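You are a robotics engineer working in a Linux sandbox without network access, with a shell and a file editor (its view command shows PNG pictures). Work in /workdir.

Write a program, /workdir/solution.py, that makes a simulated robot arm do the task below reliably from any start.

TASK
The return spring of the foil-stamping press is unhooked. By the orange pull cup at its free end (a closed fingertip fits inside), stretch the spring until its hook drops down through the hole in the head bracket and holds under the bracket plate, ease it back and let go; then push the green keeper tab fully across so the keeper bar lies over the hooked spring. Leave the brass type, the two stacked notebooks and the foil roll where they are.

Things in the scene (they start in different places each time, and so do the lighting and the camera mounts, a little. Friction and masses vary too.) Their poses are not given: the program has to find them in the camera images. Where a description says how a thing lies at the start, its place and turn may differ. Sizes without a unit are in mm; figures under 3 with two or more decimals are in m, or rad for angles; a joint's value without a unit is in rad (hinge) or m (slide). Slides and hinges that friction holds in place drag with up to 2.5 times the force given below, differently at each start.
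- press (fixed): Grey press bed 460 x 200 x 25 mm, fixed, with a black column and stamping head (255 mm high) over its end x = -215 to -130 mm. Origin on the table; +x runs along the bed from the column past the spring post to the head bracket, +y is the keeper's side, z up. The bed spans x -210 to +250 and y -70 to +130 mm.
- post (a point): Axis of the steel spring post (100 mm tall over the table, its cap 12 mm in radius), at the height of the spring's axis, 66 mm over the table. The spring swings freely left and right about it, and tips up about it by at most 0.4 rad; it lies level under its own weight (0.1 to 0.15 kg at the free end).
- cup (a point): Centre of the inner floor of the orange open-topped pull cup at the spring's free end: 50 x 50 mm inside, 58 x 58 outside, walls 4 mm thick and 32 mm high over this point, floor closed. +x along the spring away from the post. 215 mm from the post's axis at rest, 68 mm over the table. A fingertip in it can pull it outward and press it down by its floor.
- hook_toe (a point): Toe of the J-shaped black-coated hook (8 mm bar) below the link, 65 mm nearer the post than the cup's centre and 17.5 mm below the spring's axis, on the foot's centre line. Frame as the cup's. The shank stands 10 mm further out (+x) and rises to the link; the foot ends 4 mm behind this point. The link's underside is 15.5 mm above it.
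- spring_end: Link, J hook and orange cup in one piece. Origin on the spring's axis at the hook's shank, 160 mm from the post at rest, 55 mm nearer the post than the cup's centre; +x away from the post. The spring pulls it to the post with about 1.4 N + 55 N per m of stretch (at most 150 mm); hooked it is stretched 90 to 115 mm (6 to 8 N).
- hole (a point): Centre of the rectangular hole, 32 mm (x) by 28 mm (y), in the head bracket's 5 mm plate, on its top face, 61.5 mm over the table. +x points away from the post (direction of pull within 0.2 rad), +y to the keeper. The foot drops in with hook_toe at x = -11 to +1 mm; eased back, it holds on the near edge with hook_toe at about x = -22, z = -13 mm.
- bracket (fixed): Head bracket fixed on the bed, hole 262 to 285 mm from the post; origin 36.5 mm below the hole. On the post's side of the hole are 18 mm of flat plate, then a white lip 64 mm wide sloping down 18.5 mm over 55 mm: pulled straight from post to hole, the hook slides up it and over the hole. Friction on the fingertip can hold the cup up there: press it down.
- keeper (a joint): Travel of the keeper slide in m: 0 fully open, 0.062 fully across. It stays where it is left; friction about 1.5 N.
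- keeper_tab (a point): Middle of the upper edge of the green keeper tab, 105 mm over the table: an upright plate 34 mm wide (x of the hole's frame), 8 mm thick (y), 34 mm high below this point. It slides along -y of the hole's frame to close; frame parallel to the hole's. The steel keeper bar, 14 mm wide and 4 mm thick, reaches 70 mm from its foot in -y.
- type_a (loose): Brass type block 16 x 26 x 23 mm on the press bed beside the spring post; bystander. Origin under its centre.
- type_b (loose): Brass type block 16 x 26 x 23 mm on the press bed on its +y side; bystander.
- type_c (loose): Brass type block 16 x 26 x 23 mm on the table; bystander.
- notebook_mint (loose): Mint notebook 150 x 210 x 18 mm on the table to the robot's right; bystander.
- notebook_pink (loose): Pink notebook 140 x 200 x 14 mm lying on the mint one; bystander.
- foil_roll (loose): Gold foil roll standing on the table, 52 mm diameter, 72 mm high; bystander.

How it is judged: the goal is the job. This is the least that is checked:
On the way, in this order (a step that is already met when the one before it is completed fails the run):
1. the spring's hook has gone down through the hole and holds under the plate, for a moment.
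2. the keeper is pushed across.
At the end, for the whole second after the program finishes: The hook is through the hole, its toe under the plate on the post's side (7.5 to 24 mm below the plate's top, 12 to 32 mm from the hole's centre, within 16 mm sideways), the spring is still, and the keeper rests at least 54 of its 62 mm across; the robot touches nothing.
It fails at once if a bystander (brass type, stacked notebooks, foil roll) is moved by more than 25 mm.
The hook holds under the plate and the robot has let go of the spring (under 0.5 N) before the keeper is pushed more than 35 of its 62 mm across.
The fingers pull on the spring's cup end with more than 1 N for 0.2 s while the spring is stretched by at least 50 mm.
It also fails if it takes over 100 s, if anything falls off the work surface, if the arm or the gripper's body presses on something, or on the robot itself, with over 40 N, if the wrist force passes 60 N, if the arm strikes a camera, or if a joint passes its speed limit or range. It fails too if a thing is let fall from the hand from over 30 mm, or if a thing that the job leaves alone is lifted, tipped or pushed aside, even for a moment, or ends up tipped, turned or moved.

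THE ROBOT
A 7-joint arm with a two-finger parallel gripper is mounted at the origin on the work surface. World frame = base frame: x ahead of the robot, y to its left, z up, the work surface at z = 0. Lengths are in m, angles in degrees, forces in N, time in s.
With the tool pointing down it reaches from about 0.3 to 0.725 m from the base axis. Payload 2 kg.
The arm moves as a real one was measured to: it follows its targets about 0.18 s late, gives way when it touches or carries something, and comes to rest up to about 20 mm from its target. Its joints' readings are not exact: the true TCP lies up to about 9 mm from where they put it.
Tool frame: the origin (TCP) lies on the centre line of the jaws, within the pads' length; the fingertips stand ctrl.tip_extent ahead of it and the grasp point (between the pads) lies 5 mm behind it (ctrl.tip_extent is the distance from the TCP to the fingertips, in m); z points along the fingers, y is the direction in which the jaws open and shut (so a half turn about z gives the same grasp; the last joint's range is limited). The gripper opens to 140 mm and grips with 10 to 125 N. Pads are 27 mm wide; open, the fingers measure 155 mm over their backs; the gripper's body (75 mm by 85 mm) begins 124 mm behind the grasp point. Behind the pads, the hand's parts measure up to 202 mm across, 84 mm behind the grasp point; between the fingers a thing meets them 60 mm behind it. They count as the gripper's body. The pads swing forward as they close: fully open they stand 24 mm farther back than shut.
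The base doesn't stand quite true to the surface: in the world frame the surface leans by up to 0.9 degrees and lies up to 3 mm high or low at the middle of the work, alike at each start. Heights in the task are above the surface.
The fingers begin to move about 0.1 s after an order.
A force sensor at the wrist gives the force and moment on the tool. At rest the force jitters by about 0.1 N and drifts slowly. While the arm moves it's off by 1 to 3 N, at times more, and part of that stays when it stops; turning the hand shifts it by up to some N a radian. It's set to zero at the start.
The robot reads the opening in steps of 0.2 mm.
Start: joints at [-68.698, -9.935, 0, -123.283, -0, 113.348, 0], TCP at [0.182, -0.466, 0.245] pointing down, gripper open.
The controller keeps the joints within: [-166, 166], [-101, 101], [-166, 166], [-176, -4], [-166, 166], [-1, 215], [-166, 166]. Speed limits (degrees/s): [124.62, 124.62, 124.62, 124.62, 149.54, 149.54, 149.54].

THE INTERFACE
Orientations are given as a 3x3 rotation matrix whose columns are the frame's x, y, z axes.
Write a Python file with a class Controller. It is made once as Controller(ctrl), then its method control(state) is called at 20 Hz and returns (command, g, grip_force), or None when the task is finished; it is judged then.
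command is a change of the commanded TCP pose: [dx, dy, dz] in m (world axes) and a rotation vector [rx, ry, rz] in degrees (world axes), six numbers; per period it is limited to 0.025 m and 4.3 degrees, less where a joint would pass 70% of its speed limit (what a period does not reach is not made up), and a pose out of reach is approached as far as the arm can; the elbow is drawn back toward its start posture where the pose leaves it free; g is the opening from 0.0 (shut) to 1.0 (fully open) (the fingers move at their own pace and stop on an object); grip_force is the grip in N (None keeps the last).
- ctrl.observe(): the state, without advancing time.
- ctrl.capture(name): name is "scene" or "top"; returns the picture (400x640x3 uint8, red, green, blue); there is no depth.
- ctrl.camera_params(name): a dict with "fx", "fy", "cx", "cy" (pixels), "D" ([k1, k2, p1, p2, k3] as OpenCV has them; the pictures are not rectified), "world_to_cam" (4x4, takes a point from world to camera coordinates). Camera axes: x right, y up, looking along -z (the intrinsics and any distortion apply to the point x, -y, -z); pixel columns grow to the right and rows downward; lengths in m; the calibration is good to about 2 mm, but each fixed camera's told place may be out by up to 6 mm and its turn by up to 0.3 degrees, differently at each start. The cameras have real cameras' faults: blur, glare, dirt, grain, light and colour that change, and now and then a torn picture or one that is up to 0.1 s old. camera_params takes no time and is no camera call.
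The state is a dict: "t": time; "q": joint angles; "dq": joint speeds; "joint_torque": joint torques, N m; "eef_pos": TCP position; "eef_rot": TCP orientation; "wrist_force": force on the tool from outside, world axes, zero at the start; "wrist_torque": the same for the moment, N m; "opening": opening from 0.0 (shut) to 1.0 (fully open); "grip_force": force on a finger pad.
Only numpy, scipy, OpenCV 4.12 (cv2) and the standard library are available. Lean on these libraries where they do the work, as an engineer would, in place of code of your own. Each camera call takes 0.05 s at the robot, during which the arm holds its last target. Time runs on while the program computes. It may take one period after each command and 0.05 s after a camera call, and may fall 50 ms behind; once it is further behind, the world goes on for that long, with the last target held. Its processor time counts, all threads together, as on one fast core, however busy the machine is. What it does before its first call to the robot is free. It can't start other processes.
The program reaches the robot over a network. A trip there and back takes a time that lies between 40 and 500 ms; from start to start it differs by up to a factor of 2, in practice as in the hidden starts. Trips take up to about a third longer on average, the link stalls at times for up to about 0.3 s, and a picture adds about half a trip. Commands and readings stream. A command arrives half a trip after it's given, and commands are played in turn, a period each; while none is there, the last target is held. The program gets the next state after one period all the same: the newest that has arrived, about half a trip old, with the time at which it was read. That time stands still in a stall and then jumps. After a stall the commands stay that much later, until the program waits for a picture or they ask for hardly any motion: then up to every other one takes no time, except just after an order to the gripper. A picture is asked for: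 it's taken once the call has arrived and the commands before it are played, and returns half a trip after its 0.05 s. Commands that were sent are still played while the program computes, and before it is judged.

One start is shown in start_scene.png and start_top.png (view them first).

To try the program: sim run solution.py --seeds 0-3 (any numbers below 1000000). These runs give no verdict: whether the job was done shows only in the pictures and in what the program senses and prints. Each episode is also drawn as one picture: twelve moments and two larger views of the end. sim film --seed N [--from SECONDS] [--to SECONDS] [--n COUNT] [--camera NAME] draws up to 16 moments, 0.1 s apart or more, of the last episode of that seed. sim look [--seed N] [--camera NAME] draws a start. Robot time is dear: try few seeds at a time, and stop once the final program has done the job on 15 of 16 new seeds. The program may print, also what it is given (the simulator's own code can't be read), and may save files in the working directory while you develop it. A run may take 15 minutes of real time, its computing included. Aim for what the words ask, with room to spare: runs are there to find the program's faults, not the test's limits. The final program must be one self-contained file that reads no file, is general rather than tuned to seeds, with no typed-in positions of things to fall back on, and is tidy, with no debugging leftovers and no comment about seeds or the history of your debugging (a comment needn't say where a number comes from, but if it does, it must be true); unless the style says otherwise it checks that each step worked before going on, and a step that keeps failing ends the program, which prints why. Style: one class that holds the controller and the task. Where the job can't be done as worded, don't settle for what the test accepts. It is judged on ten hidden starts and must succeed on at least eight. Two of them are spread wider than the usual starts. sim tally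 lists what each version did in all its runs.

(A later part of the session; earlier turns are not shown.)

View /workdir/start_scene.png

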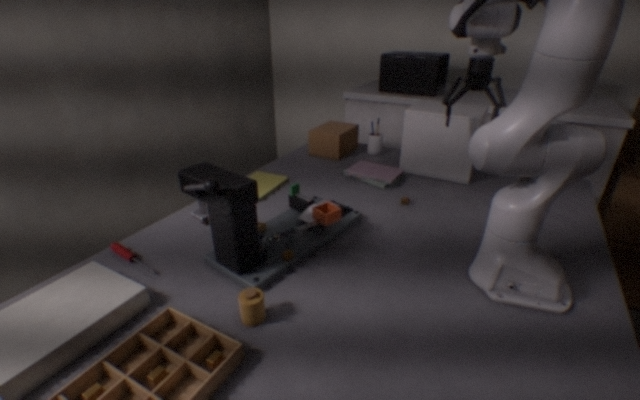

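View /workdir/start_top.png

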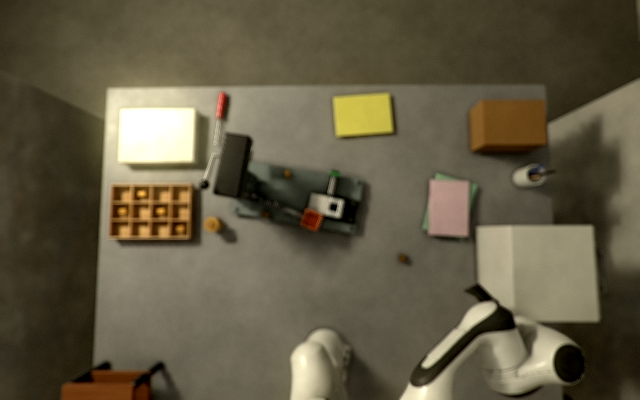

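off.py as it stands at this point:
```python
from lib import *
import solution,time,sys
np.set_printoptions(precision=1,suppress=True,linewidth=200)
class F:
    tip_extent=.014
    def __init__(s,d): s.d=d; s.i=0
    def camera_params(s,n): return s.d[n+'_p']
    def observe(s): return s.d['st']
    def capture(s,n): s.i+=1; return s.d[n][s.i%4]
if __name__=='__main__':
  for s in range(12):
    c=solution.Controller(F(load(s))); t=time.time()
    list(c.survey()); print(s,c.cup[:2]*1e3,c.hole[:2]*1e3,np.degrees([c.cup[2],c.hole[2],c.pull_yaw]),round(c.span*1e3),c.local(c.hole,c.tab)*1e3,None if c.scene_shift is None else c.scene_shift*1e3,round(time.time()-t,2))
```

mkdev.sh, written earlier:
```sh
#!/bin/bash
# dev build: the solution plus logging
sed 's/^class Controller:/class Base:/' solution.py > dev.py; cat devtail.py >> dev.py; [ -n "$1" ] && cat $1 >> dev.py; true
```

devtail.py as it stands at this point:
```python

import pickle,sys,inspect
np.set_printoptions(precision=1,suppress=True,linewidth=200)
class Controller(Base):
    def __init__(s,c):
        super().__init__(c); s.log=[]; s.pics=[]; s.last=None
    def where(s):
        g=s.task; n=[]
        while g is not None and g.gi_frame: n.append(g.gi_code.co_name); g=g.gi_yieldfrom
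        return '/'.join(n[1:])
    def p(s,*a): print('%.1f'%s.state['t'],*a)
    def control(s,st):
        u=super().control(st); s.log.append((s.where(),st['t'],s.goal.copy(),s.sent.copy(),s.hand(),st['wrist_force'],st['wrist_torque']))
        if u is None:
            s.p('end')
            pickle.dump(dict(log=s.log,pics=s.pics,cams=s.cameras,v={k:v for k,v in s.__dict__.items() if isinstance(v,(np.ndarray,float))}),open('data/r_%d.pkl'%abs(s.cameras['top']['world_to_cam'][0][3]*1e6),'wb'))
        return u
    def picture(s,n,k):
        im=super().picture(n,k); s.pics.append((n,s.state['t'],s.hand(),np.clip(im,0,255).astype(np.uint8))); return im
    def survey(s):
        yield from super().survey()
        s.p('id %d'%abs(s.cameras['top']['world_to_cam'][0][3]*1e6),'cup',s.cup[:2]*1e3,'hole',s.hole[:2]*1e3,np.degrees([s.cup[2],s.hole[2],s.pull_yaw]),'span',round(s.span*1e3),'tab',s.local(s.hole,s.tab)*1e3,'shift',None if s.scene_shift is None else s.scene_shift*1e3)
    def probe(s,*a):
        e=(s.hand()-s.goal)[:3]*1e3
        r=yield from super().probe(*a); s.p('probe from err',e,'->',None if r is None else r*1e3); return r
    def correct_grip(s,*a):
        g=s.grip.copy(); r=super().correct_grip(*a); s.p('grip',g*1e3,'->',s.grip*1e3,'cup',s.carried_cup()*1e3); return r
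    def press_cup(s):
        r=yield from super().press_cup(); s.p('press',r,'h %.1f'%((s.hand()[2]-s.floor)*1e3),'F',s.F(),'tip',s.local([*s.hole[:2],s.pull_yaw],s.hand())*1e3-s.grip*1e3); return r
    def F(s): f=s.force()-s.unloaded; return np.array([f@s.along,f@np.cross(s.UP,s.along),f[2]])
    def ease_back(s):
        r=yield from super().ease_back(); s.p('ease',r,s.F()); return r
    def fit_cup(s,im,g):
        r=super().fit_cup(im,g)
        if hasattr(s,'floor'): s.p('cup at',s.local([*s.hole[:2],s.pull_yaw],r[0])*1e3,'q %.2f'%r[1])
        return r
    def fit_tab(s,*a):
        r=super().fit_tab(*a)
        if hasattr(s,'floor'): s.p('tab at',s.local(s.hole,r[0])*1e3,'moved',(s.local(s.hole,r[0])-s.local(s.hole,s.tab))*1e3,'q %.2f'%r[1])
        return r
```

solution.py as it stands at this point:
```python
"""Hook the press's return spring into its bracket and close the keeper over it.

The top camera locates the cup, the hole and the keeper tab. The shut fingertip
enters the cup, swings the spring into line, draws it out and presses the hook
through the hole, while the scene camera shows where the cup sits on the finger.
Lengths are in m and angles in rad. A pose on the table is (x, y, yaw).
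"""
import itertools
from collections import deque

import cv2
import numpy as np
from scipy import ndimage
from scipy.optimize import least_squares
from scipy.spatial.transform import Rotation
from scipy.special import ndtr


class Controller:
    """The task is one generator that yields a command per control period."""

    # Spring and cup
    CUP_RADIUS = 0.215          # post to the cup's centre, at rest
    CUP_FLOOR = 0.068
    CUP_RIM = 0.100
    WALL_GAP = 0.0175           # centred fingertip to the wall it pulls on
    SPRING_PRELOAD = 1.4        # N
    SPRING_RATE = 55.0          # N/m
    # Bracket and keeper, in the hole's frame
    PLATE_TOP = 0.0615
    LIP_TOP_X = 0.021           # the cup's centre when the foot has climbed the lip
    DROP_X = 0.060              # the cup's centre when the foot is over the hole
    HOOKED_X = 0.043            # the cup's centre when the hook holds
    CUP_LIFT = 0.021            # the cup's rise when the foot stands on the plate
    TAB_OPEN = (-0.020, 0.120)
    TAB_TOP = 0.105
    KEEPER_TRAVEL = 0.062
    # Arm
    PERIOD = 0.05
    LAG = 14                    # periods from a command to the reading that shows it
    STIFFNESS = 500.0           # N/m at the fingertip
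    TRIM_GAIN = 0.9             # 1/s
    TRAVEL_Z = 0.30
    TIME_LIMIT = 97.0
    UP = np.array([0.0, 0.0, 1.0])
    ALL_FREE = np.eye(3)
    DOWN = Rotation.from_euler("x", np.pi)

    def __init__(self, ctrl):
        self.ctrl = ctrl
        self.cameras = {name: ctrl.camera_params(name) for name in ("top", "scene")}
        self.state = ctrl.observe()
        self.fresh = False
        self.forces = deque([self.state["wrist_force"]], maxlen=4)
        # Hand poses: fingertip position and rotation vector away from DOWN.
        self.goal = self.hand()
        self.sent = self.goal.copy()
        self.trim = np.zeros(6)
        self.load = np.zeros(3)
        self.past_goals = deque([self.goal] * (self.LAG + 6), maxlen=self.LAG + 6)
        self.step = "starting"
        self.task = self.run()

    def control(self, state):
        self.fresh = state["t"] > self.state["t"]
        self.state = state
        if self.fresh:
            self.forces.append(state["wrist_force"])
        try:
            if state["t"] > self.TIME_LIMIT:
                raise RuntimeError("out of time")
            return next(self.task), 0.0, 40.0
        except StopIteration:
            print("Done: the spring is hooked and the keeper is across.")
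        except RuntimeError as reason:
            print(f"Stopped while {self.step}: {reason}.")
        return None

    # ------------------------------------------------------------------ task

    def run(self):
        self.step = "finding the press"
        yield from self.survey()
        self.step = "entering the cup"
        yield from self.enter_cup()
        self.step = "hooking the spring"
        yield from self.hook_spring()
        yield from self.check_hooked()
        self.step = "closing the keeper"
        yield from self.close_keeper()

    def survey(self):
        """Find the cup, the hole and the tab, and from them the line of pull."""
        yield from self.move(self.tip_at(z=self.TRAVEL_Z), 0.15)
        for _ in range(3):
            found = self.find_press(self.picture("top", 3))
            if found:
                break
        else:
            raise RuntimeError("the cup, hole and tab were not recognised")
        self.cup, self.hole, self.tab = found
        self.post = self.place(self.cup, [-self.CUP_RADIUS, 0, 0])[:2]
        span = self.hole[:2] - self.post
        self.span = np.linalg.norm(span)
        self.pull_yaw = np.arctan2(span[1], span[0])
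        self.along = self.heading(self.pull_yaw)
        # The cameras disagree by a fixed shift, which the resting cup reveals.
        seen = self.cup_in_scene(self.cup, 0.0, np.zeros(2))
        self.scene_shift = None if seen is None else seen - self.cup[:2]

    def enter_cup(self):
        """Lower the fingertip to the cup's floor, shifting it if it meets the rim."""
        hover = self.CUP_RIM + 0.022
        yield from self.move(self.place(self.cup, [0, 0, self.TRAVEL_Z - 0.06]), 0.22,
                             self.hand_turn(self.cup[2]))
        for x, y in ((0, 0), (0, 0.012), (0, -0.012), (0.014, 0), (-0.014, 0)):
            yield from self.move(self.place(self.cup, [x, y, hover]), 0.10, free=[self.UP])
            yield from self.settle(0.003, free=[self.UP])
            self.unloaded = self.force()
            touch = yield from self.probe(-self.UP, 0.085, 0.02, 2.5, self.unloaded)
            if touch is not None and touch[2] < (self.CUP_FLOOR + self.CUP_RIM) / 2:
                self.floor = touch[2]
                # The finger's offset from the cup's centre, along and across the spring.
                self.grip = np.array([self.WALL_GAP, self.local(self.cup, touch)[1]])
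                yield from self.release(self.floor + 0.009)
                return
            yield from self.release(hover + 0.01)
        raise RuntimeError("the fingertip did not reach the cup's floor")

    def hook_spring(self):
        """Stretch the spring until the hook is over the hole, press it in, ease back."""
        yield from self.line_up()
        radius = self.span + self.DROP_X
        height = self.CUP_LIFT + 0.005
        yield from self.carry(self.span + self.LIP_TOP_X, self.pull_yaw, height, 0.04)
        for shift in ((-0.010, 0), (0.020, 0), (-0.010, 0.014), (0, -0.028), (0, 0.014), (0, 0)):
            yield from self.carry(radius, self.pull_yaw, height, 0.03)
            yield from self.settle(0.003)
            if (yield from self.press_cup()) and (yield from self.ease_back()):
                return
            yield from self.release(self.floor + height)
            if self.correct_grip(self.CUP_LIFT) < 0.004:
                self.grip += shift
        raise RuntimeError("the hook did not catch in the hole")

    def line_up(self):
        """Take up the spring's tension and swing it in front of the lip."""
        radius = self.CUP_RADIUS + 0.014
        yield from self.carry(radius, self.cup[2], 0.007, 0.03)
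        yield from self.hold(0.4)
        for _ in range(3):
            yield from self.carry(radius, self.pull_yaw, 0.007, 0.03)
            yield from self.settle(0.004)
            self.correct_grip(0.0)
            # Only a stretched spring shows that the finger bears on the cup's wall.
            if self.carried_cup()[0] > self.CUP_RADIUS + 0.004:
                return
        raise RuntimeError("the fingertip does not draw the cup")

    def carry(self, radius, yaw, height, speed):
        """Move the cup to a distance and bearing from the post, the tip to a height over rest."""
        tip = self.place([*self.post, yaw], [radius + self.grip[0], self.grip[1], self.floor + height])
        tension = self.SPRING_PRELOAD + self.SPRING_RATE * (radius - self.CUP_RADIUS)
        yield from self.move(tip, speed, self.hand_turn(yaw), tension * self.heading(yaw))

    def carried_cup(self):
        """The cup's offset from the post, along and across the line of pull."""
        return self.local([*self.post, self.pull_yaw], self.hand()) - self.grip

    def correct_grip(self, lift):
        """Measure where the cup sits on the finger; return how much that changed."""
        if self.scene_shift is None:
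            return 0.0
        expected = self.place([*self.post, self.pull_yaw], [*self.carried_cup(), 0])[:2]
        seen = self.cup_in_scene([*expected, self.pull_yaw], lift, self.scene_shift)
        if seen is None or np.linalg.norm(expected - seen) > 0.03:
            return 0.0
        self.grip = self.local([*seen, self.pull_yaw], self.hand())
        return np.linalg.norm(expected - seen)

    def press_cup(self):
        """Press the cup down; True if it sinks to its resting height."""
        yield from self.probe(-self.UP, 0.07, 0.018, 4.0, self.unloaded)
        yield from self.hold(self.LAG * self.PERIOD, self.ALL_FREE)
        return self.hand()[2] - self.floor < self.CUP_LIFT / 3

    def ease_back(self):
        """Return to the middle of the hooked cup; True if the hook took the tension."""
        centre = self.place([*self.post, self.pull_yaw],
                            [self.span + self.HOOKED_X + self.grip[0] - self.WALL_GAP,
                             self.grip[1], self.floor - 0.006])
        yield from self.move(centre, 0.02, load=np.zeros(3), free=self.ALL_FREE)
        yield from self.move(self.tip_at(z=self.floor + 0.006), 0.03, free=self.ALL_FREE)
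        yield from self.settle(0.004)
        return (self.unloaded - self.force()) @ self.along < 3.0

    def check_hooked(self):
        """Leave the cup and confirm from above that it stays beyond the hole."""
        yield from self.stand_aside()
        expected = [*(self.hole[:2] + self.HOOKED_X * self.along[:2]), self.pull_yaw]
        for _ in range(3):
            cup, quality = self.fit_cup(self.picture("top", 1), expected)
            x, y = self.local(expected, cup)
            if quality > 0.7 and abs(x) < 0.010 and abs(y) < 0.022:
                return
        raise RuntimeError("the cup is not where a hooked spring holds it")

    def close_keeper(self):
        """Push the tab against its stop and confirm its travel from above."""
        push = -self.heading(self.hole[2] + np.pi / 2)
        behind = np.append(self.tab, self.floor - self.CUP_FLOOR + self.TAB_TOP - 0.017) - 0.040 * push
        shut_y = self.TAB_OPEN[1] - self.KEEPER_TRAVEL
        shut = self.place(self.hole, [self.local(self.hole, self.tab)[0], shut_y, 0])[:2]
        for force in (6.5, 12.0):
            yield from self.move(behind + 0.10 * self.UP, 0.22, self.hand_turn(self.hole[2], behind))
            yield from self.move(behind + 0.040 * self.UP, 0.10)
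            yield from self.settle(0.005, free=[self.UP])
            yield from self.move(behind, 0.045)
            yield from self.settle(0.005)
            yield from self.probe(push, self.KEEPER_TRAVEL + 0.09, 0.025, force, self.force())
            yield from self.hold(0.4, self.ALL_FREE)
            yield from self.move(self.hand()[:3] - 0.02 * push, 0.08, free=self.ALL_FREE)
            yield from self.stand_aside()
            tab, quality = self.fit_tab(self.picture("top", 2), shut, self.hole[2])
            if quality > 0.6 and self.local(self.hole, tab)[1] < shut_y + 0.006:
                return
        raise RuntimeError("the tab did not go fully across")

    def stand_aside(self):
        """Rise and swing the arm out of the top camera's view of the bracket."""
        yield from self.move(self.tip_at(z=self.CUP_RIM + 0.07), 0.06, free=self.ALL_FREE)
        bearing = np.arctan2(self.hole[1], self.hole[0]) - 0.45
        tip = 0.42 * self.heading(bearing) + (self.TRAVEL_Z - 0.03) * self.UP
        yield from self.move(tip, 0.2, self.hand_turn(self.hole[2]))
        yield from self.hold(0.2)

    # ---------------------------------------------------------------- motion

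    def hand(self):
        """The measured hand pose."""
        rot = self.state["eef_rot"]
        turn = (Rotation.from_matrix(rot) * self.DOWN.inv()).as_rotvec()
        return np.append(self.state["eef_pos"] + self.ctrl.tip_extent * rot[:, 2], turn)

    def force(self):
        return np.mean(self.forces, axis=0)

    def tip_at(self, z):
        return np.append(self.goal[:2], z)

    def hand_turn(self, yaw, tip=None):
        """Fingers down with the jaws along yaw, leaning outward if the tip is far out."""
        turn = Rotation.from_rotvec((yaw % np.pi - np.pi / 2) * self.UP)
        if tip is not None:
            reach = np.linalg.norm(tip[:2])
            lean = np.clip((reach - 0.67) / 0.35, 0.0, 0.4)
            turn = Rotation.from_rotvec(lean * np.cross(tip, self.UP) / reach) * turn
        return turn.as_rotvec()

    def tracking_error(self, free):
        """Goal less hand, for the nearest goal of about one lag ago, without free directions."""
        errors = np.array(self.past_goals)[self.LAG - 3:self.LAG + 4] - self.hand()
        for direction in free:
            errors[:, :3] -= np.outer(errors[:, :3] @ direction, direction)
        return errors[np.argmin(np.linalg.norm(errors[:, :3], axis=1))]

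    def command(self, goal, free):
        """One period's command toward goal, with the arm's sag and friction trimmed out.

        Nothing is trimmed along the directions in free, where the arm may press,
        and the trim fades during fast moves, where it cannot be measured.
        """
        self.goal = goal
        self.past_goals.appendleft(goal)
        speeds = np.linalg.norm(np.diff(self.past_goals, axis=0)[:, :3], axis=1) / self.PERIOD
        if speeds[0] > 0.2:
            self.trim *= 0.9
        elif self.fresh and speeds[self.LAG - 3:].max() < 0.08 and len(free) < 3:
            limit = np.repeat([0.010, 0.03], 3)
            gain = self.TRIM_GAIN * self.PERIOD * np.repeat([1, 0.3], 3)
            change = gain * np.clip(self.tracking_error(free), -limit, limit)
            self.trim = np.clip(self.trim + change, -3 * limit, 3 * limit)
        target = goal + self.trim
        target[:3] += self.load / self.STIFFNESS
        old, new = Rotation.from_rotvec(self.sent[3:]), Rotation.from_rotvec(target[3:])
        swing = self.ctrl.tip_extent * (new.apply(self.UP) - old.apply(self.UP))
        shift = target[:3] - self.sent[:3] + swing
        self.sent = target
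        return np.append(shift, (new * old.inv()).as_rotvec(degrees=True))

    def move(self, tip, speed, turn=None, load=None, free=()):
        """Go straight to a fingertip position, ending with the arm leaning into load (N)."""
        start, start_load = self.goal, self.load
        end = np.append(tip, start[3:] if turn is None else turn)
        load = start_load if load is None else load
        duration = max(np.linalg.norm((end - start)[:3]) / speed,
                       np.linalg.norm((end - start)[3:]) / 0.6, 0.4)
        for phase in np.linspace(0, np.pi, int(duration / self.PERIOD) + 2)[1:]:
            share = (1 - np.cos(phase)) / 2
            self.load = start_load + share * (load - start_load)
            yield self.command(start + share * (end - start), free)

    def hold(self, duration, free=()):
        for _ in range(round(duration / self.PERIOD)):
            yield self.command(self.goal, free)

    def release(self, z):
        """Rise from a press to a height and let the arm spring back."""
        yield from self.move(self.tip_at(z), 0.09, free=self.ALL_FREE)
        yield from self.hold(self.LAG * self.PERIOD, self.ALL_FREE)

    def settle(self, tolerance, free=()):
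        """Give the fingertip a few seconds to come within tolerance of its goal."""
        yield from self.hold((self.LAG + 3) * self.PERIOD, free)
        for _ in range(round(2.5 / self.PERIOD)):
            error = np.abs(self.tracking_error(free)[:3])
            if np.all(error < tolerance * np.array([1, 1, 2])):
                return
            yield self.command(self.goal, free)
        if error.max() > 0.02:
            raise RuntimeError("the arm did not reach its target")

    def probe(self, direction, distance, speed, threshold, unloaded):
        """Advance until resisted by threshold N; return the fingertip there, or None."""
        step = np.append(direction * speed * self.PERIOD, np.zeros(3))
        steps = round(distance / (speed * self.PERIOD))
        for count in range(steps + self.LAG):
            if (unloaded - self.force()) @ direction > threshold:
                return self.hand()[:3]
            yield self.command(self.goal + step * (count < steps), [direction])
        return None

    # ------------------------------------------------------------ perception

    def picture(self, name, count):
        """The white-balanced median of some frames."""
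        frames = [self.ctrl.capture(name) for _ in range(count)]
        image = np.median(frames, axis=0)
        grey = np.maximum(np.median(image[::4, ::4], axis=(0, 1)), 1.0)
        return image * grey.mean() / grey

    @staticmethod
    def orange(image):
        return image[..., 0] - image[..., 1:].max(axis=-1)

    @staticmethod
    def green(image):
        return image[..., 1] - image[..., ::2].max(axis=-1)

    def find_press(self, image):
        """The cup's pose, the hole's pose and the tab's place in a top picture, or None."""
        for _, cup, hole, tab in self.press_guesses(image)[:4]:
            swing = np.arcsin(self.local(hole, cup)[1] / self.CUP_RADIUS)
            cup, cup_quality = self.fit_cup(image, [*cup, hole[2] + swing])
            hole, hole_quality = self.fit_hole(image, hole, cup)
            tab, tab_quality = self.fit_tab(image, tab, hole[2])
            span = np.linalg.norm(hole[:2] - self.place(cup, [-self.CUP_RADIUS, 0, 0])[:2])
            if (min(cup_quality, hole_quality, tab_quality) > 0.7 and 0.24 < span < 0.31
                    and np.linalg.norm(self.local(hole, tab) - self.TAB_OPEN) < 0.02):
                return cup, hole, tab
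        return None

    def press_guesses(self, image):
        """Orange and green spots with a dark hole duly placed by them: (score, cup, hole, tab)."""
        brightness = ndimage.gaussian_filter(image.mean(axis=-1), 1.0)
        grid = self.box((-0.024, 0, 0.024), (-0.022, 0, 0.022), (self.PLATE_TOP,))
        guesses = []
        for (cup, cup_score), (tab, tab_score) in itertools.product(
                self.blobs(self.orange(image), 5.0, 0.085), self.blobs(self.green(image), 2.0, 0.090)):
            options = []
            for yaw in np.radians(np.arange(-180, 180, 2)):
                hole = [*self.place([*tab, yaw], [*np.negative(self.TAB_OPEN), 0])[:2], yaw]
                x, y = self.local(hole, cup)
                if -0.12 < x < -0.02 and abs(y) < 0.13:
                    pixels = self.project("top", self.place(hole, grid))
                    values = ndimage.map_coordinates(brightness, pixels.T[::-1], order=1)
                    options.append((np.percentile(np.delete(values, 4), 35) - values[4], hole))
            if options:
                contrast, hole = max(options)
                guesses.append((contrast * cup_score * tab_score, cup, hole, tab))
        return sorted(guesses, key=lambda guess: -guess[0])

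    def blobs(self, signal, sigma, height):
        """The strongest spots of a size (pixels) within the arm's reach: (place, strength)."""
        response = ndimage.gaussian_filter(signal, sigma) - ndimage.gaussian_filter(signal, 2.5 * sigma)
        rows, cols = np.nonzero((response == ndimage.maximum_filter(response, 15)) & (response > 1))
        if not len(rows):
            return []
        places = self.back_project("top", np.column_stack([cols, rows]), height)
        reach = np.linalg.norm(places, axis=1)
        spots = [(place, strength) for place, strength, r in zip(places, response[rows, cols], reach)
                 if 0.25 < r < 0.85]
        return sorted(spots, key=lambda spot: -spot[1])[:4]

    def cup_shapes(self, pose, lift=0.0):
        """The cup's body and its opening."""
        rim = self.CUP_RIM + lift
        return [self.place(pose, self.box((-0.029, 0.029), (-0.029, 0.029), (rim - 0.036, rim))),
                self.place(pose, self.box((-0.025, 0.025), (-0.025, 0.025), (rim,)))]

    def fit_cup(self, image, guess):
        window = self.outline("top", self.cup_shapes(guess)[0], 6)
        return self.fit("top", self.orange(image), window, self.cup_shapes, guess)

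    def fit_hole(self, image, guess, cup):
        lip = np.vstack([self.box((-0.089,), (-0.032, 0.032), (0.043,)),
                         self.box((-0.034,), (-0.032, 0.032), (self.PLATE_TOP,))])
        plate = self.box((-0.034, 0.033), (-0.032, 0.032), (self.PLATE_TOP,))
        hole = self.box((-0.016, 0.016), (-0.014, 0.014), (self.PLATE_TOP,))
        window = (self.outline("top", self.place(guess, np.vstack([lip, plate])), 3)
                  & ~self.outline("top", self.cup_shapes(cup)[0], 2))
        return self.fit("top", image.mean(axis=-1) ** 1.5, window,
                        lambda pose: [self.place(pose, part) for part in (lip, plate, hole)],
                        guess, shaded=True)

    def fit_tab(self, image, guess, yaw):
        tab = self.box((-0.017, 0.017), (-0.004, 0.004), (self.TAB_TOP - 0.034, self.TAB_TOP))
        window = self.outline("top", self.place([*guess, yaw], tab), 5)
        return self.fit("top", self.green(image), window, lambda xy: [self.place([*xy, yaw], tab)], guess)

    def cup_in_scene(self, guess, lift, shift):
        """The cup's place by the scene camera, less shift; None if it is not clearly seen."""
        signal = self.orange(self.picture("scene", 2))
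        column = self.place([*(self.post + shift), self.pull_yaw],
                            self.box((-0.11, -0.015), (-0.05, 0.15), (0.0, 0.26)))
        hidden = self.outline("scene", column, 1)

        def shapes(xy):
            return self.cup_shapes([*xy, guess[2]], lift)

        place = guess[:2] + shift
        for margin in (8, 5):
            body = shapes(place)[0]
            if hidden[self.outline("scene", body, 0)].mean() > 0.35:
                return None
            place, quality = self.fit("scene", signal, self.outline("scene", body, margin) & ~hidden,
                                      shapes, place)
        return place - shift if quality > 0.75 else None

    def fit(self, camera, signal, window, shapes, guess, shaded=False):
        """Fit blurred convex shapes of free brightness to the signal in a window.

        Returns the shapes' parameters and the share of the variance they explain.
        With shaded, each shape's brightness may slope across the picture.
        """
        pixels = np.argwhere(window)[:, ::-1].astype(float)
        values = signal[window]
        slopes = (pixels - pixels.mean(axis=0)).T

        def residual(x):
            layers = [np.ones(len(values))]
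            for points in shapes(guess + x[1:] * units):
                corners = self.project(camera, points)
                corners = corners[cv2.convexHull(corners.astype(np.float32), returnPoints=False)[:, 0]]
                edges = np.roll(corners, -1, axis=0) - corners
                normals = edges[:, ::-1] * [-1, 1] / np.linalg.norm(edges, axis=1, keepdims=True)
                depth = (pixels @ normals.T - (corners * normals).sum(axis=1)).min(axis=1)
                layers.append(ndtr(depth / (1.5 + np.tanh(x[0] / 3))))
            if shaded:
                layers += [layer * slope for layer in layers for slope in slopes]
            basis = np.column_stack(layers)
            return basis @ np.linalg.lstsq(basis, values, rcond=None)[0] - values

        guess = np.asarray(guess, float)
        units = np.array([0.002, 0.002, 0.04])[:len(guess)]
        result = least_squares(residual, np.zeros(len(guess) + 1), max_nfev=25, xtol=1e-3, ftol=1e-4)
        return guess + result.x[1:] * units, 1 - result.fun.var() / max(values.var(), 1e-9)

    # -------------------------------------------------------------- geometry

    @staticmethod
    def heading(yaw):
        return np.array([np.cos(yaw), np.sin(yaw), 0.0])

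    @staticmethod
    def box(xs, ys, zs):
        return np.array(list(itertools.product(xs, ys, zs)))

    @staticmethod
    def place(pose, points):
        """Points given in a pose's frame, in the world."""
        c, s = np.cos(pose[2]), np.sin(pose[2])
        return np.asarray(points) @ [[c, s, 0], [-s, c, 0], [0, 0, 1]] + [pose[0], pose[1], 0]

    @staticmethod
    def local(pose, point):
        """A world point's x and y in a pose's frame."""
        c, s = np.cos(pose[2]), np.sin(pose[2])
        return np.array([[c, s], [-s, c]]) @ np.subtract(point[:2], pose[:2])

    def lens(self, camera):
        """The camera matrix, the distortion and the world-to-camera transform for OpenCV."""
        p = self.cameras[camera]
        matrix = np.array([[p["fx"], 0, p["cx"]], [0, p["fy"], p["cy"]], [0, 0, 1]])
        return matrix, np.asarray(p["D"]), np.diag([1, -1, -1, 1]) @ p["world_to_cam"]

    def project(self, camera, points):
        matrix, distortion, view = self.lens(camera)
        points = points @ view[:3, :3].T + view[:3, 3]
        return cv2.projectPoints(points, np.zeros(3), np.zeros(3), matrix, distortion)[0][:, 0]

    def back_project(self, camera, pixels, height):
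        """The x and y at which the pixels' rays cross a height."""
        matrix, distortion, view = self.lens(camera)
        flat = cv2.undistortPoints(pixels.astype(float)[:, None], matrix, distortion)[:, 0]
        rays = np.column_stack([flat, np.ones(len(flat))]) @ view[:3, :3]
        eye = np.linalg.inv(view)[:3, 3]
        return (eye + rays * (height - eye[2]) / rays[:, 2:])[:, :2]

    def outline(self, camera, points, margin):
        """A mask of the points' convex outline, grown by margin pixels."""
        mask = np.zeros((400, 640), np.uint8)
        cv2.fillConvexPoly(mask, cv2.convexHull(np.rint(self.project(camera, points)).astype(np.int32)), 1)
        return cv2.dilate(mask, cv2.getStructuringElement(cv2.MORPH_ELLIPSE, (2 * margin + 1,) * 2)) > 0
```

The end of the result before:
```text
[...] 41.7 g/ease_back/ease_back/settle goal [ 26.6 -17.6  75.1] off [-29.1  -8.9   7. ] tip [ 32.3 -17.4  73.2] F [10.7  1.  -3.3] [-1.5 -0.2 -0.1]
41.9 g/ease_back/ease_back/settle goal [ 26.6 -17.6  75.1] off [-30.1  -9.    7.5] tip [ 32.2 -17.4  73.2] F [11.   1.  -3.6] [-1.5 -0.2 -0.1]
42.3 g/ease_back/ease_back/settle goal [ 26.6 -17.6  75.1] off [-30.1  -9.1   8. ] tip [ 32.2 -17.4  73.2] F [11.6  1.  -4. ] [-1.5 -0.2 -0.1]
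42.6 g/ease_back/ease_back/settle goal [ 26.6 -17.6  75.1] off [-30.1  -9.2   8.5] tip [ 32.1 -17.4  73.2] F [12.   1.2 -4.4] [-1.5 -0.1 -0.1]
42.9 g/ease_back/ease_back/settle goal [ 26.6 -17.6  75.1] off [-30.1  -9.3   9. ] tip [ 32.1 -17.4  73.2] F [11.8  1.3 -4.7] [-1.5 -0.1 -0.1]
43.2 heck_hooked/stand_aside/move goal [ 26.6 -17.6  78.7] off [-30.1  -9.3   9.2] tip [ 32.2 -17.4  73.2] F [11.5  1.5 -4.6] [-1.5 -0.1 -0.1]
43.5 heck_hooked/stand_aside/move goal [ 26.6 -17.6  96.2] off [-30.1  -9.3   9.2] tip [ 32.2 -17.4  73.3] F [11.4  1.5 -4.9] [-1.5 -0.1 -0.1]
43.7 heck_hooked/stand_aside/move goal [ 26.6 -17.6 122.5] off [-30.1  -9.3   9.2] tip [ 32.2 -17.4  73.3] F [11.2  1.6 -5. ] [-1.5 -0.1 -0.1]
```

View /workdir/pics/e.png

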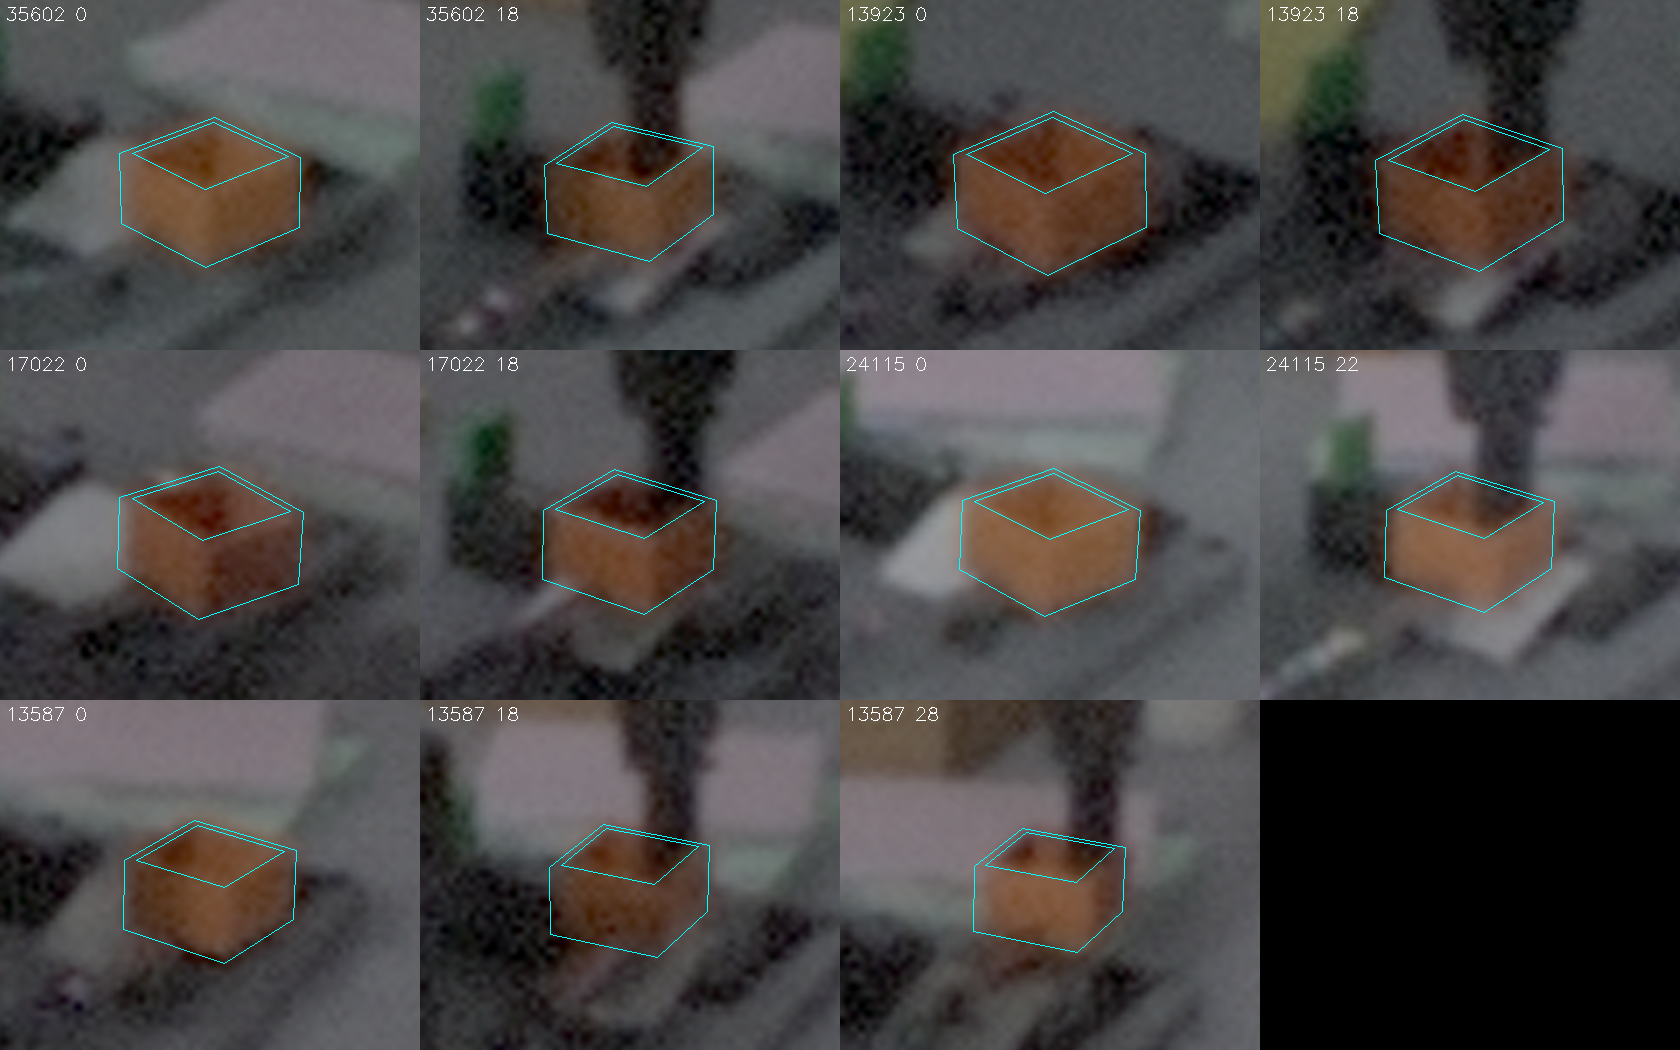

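```bash
cd /workdir; cat > cal.py <<'E'
from off import *
ids={0:24115,1:2300,2:35602,3:13587,4:13923,5:17022}
S=[]
for s,r in ids.items():
    d=pickle.load(open(f'data/r_{r}.pkl','rb')); c=solution.Controller(F(load(s))); c.__dict__.update(d['v'])
    tops=[x[3].astype(float) for x in d['pics'] if x[0]=='top']
    cup,q=c.fit_cup(tops[1],[*(c.hole[:2]+.045*c.along[:2]),c.pull_yaw]); S.append((c,c.picture('top',3),cup))
for gm in(1,1.5,2.2):
 for end in (.027,.03,.033):
  for lipx in (-.089,-.093):
    o=[];Q=[];Y=[]
    for c,im,cup in S:
        lip=np.vstack([c.box((lipx,),(-.032,.032),(.043,)),c.box((-.034,),(-.032,.032),(.0615,))]); plate=c.box((-.034,end),(-.032,.032),(.0615,)); hole=c.box((-.016,.016),(-.014,.014),(.0615,))
        w=c.outline('top',c.place(c.hole,np.vstack([lip,plate])),3)&~c.outline('top',c.cup_shapes(c.cup)[0],2)
        h,q=c.fit('top',im.mean(-1)**gm,w,lambda p:[c.place(p,x) for x in(lip,plate,hole)],c.hole,True)
        o.append(c.local([*h[:2],c.pull_yaw],cup)[0]*1e3);Q.append(q)
    print(gm,end,lipx,np.array(o),'%.1f %.1f q %.3f'%(np.mean(o),np.std(o),np.mean(Q)))
E
python3 cal.py
```

```text
1 0.027 -0.089 [40.3 43.  43.  41.7 41.  40.7] 41.6 1.1 q 0.920
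1 0.027 -0.093 [39.7 42.2 41.5 40.9 40.7 39.4] 40.7 1.0 q 0.924
1 0.03 -0.089 [43.2 46.  45.5 44.3 44.  42.8] 44.3 1.2 q 0.926
1 0.03 -0.093 [42.2 45.5 43.1 43.  43.6 40.3] 42.9 1.6 q 0.922
1 0.033 -0.089 [46.9 47.4 48.  48.9 47.3 46.3] 47.5 0.8 q 0.928
1 0.033 -0.093 [46.3 46.8 45.7 49.1 47.1 40.5] 45.9 2.6 q 0.916
1.5 0.027 -0.089 [41.1 43.1 43.7 42.5 42.2 41.2] 42.3 0.9 q 0.927
1.5 0.027 -0.093 [40.  42.  41.9 42.  41.7 39.4] 41.2 1.1 q 0.928
1.5 0.03 -0.089 [43.7 44.6 45.6 46.  45.1 42.8] 44.6 1.1 q 0.930
1.5 0.03 -0.093 [42.  43.4 42.9 45.6 44.8 40.1] 43.1 1.8 q 0.923
1.5 0.033 -0.089 [46.5 46.2 47.6 49.4 47.8 44.2] 46.9 1.6 q 0.929
1.5 0.033 -0.093 [45.1 45.3 44.  49.6 47.7 40.1] 45.3 3.0 q 0.918
2.2 0.027 -0.089 [41.3 43.1 43.6 43.1 43.3 41.3] 42.6 1.0 q 0.918
2.2 0.027 -0.093 [39.6 42.1 41.4 42.8 42.8 39.2] 41.3 1.4 q 0.915
2.2 0.03 -0.089 [43.4 44.1 44.6 47.4 46.  42. ] 44.6 1.8 q 0.919
2.2 0.03 -0.093 [41.2 42.8 41.8 47.5 45.9 39.3] 43.1 2.8 q 0.912
2.2 0.033 -0.089 [45.6 44.9 45.9 50.1 48.2 42.1] 46.1 2.5 q 0.916
2.2 0.033 -0.093 [40.3 43.7 41.7 50.2 48.2 39.2] 43.9 4.0 q 0.908
```

```bash
cd /workdir; python3 - <<'E'
s=open('solution.py').read()
s=s.replace("(-0.034, 0.033)","(-0.034, 0.028)")
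a=s.index("        # The cameras disagree"); b=s.index("    def check_hooked")
s=s[:a]+'''        # The cameras disagree by a fixed shift, which the resting cup reveals.
        self.scene_shift = self.fit_cup_in_scene(
            lambda shift: self.cup_shapes(self.cup + [*shift, 0]), np.zeros(2))

    def enter_cup(self):
        """Lower the fingertip to the cup's floor, shifting it if it meets the rim."""
        hover = self.CUP_RIM + 0.022
        yield from self.move(self.place(self.cup, [0, 0, self.TRAVEL_Z - 0.06]), 0.22,
                             self.hand_turn(self.cup[2]))
        for x, y in ((0, 0), (0, 0.012), (0, -0.012), (0.014, 0), (-0.014, 0)):
            yield from self.move(self.place(self.cup, [x, y, hover]), 0.10, free=[self.UP])
            yield from self.settle(0.003, free=[self.UP])
            self.unloaded = self.force()
            touch = yield from self.probe(-self.UP, 0.085, 0.018, 2.5, self.unloaded)
            if touch is not None and touch[2] < (self.CUP_FLOOR + self.CUP_RIM) / 2:
                self.floor = touch[2]
                yield from self.release(self.floor + 0.012)
                yield from self.feel_grip(touch)
                return
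            yield from self.release(hover + 0.01)
        raise RuntimeError("the fingertip did not reach the cup's floor")

    def feel_grip(self, touch):
        """Find where the pulling fingertip sits from the cup's centre, along and across.

        Along comes from touching the wall on the post's side, which does not give.
        Across is as at the first touch of the floor: since then the cup has swung
        with whatever the finger did sideways.
        """
        swing = (self.local(self.cup, self.hand()) - self.local(self.cup, touch))[1] / self.CUP_RADIUS
        self.bearing = self.cup[2] + swing
        yield from self.move(np.append(self.hand()[:2], self.floor + 0.010), 0.03, free=self.ALL_FREE)
        wall = yield from self.probe(-self.heading(self.bearing), 0.055, 0.018, 3.5, self.force())
        if wall is None:
            raise RuntimeError("the fingertip did not meet the cup's wall")
        along = self.local([*self.post, self.bearing], wall)[0] - self.CUP_RADIUS + self.PLAY
        self.grip = np.array([along, self.local(self.cup, touch)[1]])

    def hook_spring(self):
        """Stretch the spring until the hook is over the hole, press it in, ease back."""
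        yield from self.line_up()
        height = self.CUP_LIFT + 0.004
        yield from self.carry(self.span + self.LIP_TOP_X, self.pull_yaw, height, 0.035)
        for x, y in ((0, 0), (0.007, 0), (-0.007, 0), (0, 0.014), (0, -0.014)):
            radius = self.span + self.DROP_X + x
            for _ in range(2):
                yield from self.carry(radius, self.pull_yaw + y / radius, height, 0.025)
                yield from self.settle(0.003)
                if self.correct_grip() < 0.004:
                    break
            if (yield from self.press_cup()) and (yield from self.ease_back()):
                return
            yield from self.release(self.floor + height)
        raise RuntimeError("the hook did not catch in the hole")

    def line_up(self):
        """Take up the spring's tension and swing it in front of the lip."""
        radius = self.CUP_RADIUS + 0.012
        yield from self.carry(radius, self.bearing, 0.008, 0.045, free=self.ALL_FREE)
        yield from self.hold(0.6)
        yield from self.carry(radius, self.pull_yaw, 0.008, 0.03)
        yield from self.settle(0.005)
        self.correct_grip()

    def carry(self, radius, yaw, height, speed, free=()):
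        """Move the cup to a distance and bearing from the post, the tip to a height over rest."""
        tip = self.place([*self.post, yaw], [radius + self.grip[0], self.grip[1], self.floor + height])
        tension = self.SPRING_PRELOAD + self.SPRING_RATE * (radius - self.CUP_RADIUS)
        yield from self.move(tip, speed, self.hand_turn(yaw), tension * self.heading(yaw), free)

    def correct_grip(self):
        """Measure how the cup sits across the pulling finger; return how much that changed."""
        if self.scene_shift is None:
            return 0.0
        line = [*(self.post + self.scene_shift), self.pull_yaw]
        x, y = self.local([*self.post, self.pull_yaw], self.hand()) - self.grip

        def shapes(offsets):
            slip, lift = offsets
            centre = self.place(line, [x, y + slip, 0])
            return self.cup_shapes([*centre[:2], self.pull_yaw + (y + slip) / x], lift)

        seen = self.fit_cup_in_scene(shapes, np.array([0.0, max(self.hand()[2] - self.floor - 0.008, 0)]))
        if seen is None or abs(seen[0]) > 0.025:
            return 0.0
        self.grip[1] -= seen[0]
        return abs(seen[0])

    def press_cup(self):
        """Press the cup down; True if it sinks to its resting height."""
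        def sunk():
            return self.hand()[2] - self.floor < self.CUP_LIFT / 3

        for force in (4.0, 11.0):
            yield from self.probe(-self.UP, 0.06, 0.018, force, self.unloaded)
            yield from self.hold(self.LAG * self.PERIOD, self.ALL_FREE)
            if sunk():
                return True
        yield from self.hold(0.4, self.ALL_FREE)
        return sunk()

    def ease_back(self):
        """Return to the middle of the hooked cup; True if the hook took the tension."""
        x = self.span + self.HOOKED_X + self.grip[0] - self.PLAY / 2
        y = self.local([*self.post, self.pull_yaw], self.goal)[1]
        centre = self.place([*self.post, self.pull_yaw], [x, y, self.floor - 0.006])
        yield from self.move(centre, 0.02, load=np.zeros(3), free=self.ALL_FREE)
        yield from self.move(self.tip_at(self.floor + 0.008), 0.03, free=self.ALL_FREE)
        yield from self.settle(0.006)
        return (self.unloaded - self.force()) @ self.along < 3.0

'''+s[b:]
a=s.index("    def cup_in_scene"); b=s.index("    def fit(self")
s=s[:a]+'''    def fit_cup_in_scene(self, shapes, guess):
        """Fit the cup's shapes to a new scene picture; None if it is not clearly seen."""
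        signal = self.orange(self.picture("scene", 2))
        column = self.place([*self.post, self.pull_yaw], self.box((-0.11, -0.015), (-0.04, 0.15), (0.0, 0.26)))
        hidden = self.outline("scene", column, 1)
        for margin in (8, 5):
            body = shapes(guess)[0]
            if hidden[self.outline("scene", body, 0)].mean() > 0.35:
                return None
            guess, quality = self.fit("scene", signal, self.outline("scene", body, margin) & ~hidden,
                                      shapes, guess)
        return guess if quality > 0.75 else None

'''+s[b:]
s=s.replace("    WALL_GAP = 0.0175           # centred fingertip to the wall it pulls on","    PLAY = 0.035                # the shut fingertip's travel from wall to wall")
open('solution.py','w').write(s)
t=open('devtail.py').read()
t=t.replace(",'cup',s.carried_cup()*1e3",",'cup',(s.local([*s.hole[:2],s.pull_yaw],s.hand())-s.grip)*1e3,'h %.1f'%((s.hand()[2]-s.floor)*1e3)")
t+='''    def fit_cup_in_scene(s,*a):
        r=super().fit_cup_in_scene(*a); s.p('  scene',None if r is None else r*1e3); return r
'''
open('devtail.py','w').write(t)
E
./mkdev.sh; sim run dev.py --seeds 3; sim run dev.py --seeds 6-9
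```

```text
seed 3: ran (58.62 s, 0.17 s of it while the program computed)
  peaks (forces smoothed over 0.04 s; joint_speed as a share of its limit): {'wrist_N': 15.42, 'joint_speed': 0.32}
  printed:
    0.2   scene [-2.4 16.5]
    0.2 id 13587 cup [ 477.7 -173. ] hole [ 516.6 -222.7] [-99.8 -91.3 -89.5] span 262 tab [-20.7 119.6] shift [-2.4 16.5]
    12.8 probe from err [-1.   2.9 -0.3] -> [ 479.6 -173.5   69.2]
    16.9 probe from err [-1.4 -0.9 -4.7] -> [ 491.1 -155.8   77. ]
    21.0   scene [12.9 -1.4]
    21.0 grip [16.   1.9] -> [ 16. -11.] cup [-31.9  11.9] h 10.6
    27.2   scene [-1.4 11.9]
    27.2 grip [ 16. -11.] -> [16.  -9.6] cup [60.9 -4.1] h 20.3
    31.1 probe from err [-2.6 -1.  -4.7] -> [ 503.6 -302.6   74.2]
    31.7 press True h 4.4 F [-7.8 -1.4  9.4] tip [64.5 -1.7]
    36.4 ease True [0.5 0.  0.4]
    39.5 cup at [43.1 -3.9] q 0.97
    50.6 probe from err [-1.3 -2.   1. ] -> [ 596.8 -202.5   92.2]
    55.2 tab at [-22.1  59.1] moved [ -1.5 -60.4] q 0.94
    Done: the spring is hooked and the keeper is across.
    55.2 end
seed 3 drawn, picture: /workdir/pics/film_22_3.png
1 run
seed 6: ran (59.24 s, 0.07 s of it while the program computed)
  peaks (forces smoothed over 0.04 s; joint_speed as a share of its limit): {'wrist_N': 17.39, 'joint_speed': 0.33}
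  printed:
    0.3   scene [7.3 2.1]
    0.3 id 37488 cup [426.8  -5.8] hole [464.6 -80.1] [-102.   -94.5  -91.4] span 285 tab [-21.2 119. ] shift [7.3 2.1]
    12.4 probe from err [-1.9  1.3  0.7] -> [429.3  -6.6  69.4]
    16.5 probe from err [-0.2  0.6 -3.9] -> [437.   12.2  80.8]
    21.0   scene [10.1 -1.7]
    21.0 grip [15.3  2.6] -> [15.3 -7.5] cup [-55.2   5.4] h 9.3
    29.7   scene [-0.7  5.3]
    29.7 grip [15.3 -7.5] -> [15.3 -6.8] cup [61.7 -3.6] h 20.4
    33.8 probe from err [-3.  -1.6 -4.6] -> [ 454.5 -156.1   75.9]
    34.4 press True h 3.5 F [-8.4 -0.8  8.5] tip [62.2  2.8]
    38.5 ease True [ 0.6 -0.6  0.3]
    41.3 cup at [45.7 -5. ] q 0.94
    51.9 probe from err [-0.8 -0.9  1.9] -> [548.5 -66.4  92.1]
    56.1 tab at [-19.3  58.7] moved [  2.  -60.3] q 0.91
    Done: the spring is hooked and the keeper is across.
    56.1 end
seed 7: ran (65.03 s, 0.17 s of it while the program computed)
  peaks (forces smoothed over 0.04 s; joint_speed as a share of its limit): {'wrist_N': 17.11, 'joint_speed': 0.33}
  printed:
    0.2   scene [-6.   5.4]
    0.2 id 18750 cup [525.1  23.1] hole [560.4 -39.5] [-103.9  -92.8  -93.4] span 272 tab [-25.8 117.2] shift [-6.   5.4]
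    13.4 probe from err [-1.7  1.6 -0. ] -> [526.7  22.5  70.9]
    17.4 probe from err [-1.   1.9 -4.8] -> [536.9  39.3  83.6]
    22.2   scene [10.8 -2. ]
    22.2 grip [16.5  1.7] -> [16.5 -9.1] cup [-43.2   6.2] h 9.1
    28.4   scene [-7.2 10.5]
    28.4 grip [16.5 -9.1] -> [16.5 -1.9] cup [60.5 -8.3] h 24.3
    34.0   scene [ 4.5 10.9]
    34.0 grip [16.5 -1.9] -> [16.5 -6.4] cup [60.2  0.6] h 22.6
    38.4 probe from err [-4.   0.  -2.4] -> [ 553.4 -116.7   77.1]
    39.0 press True h 4.2 F [-8.  -1.1  9.2] tip [61.7  8. ]
    43.3 ease True [-0.2 -0.4  0.7]
    46.2 cup at [43.1  2.7] q 0.95
    57.1 probe from err [-0.8 -1.6  1.7] -> [646.6 -18.4  93. ]
    61.8 tab at [-24.1  60.1] moved [  1.6 -57.2] q 0.96
    Done: the spring is hooked and the keeper is across.
    61.8 end
seed 8: ran (63.68 s, 0.11 s of it while the program computed)
  peaks (forces smoothed over 0.04 s; joint_speed as a share of its limit): {'wrist_N': 16.55, 'joint_speed': 0.34}
  printed:
    0.3   scene [ 3.1 -0.9]
    0.3 id 48309 cup [458.7 -69.5] hole [ 533.3 -138.4] [-101.5  -86.1  -83.5] span 281 tab [-23.1 115.8] shift [ 3.1 -0.9]
    12.5 probe from err [-1.7  2.1  0.3] -> [460.8 -70.   69.5]
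    16.3 probe from err [-0.4  0.2 -4.3] -> [468.9 -53.6  79.5]
    21.7   scene [ 5.1 -2.5]
    21.7 grip [17.5  2.2] -> [17.5 -2.9] cup [-53.2   7.9] h 8.4
    29.8   scene [ 4.4 10.5]
    29.8 grip [17.5 -2.9] -> [17.5 -7.3] cup [63.1  5.3] h 20.4
    33.6   scene [-6.4 15.8]
    33.6 grip [17.5 -7.3] -> [17.5 -0.9] cup [61.4 -4. ] h 26.3
    37.7 probe from err [ 2.6 -1.1  1.3] -> [ 534.8 -217.    75.7]
    38.4 press True h 6.0 F [-9.9 -0.6 10.9] tip [61.5 -5. ]
    42.5 ease True [-0.3  1.3  0.4]
    45.5 cup at [45.1 -0.7] q 0.93
    56.2 probe from err [-1.1 -2.1  1.4] -> [ 609.4 -110.    91.8]
    60.7 tab at [-21.6  57. ] moved [  1.5 -58.8] q 0.93
    Done: the spring is hooked and the keeper is across.
    60.7 end
seed 9: ran (63.27 s, 0.12 s of it while the program computed)
  peaks (forces smoothed over 0.04 s; joint_speed as a share of its limit): {'wrist_N': 15.49, 'joint_speed': 0.31}
  printed:
    0.2   scene [-14.5  11.9]
    0.2 id 6428 cup [ 451.6 -147.8] hole [ 538.7 -214.9] [-101.5  -79.9  -81. ] span 281 tab [-25.2 116.1] shift [-14.5  11.9]
    12.7 probe from err [-1.3  2.7 -0.1] -> [ 453.  -148.2   69.2]
    16.3 probe from err [-1.1 -0.3 -4.5] -> [ 463.4 -139.1   77.7]
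    22.2   scene [5.  1.4]
    22.2 grip [24.3  1.5] -> [24.3 -3.5] cup [-52.8   7.2] h 6.3
    31.0   scene [ 2.8 19.9]
    31.0 grip [24.3 -3.5] -> [24.3 -6.3] cup [64.2  7.8] h 23.3
    35.8 probe from err [ 5.6 -3.3 -1.7] -> [ 545.  -298.6   74.4]
    36.5 press True h 5.0 F [-9.9 -2.1 10.6] tip [60.8  1.6]
    40.6 ease True [-0.4 -0.5  0.7]
    43.8 cup at [41.9  3. ] q 0.95
    55.1 probe from err [-1.3 -2.5  1.9] -> [ 604.5 -176.6   91.6]
    59.8 tab at [-21.2  58.1] moved [  4.  -58.1] q 0.89
    Done: the spring is hooked and the keeper is across.
    59.8 end
seed 6 drawn, picture: /workdir/pics/film_26_6.png
seed 7 drawn, picture: /workdir/pics/film_26_7.png
seed 8 drawn, picture: /workdir/pics/film_26_8.png
seed 9 drawn, picture: /workdir/pics/film_26_9.png
4 run
```

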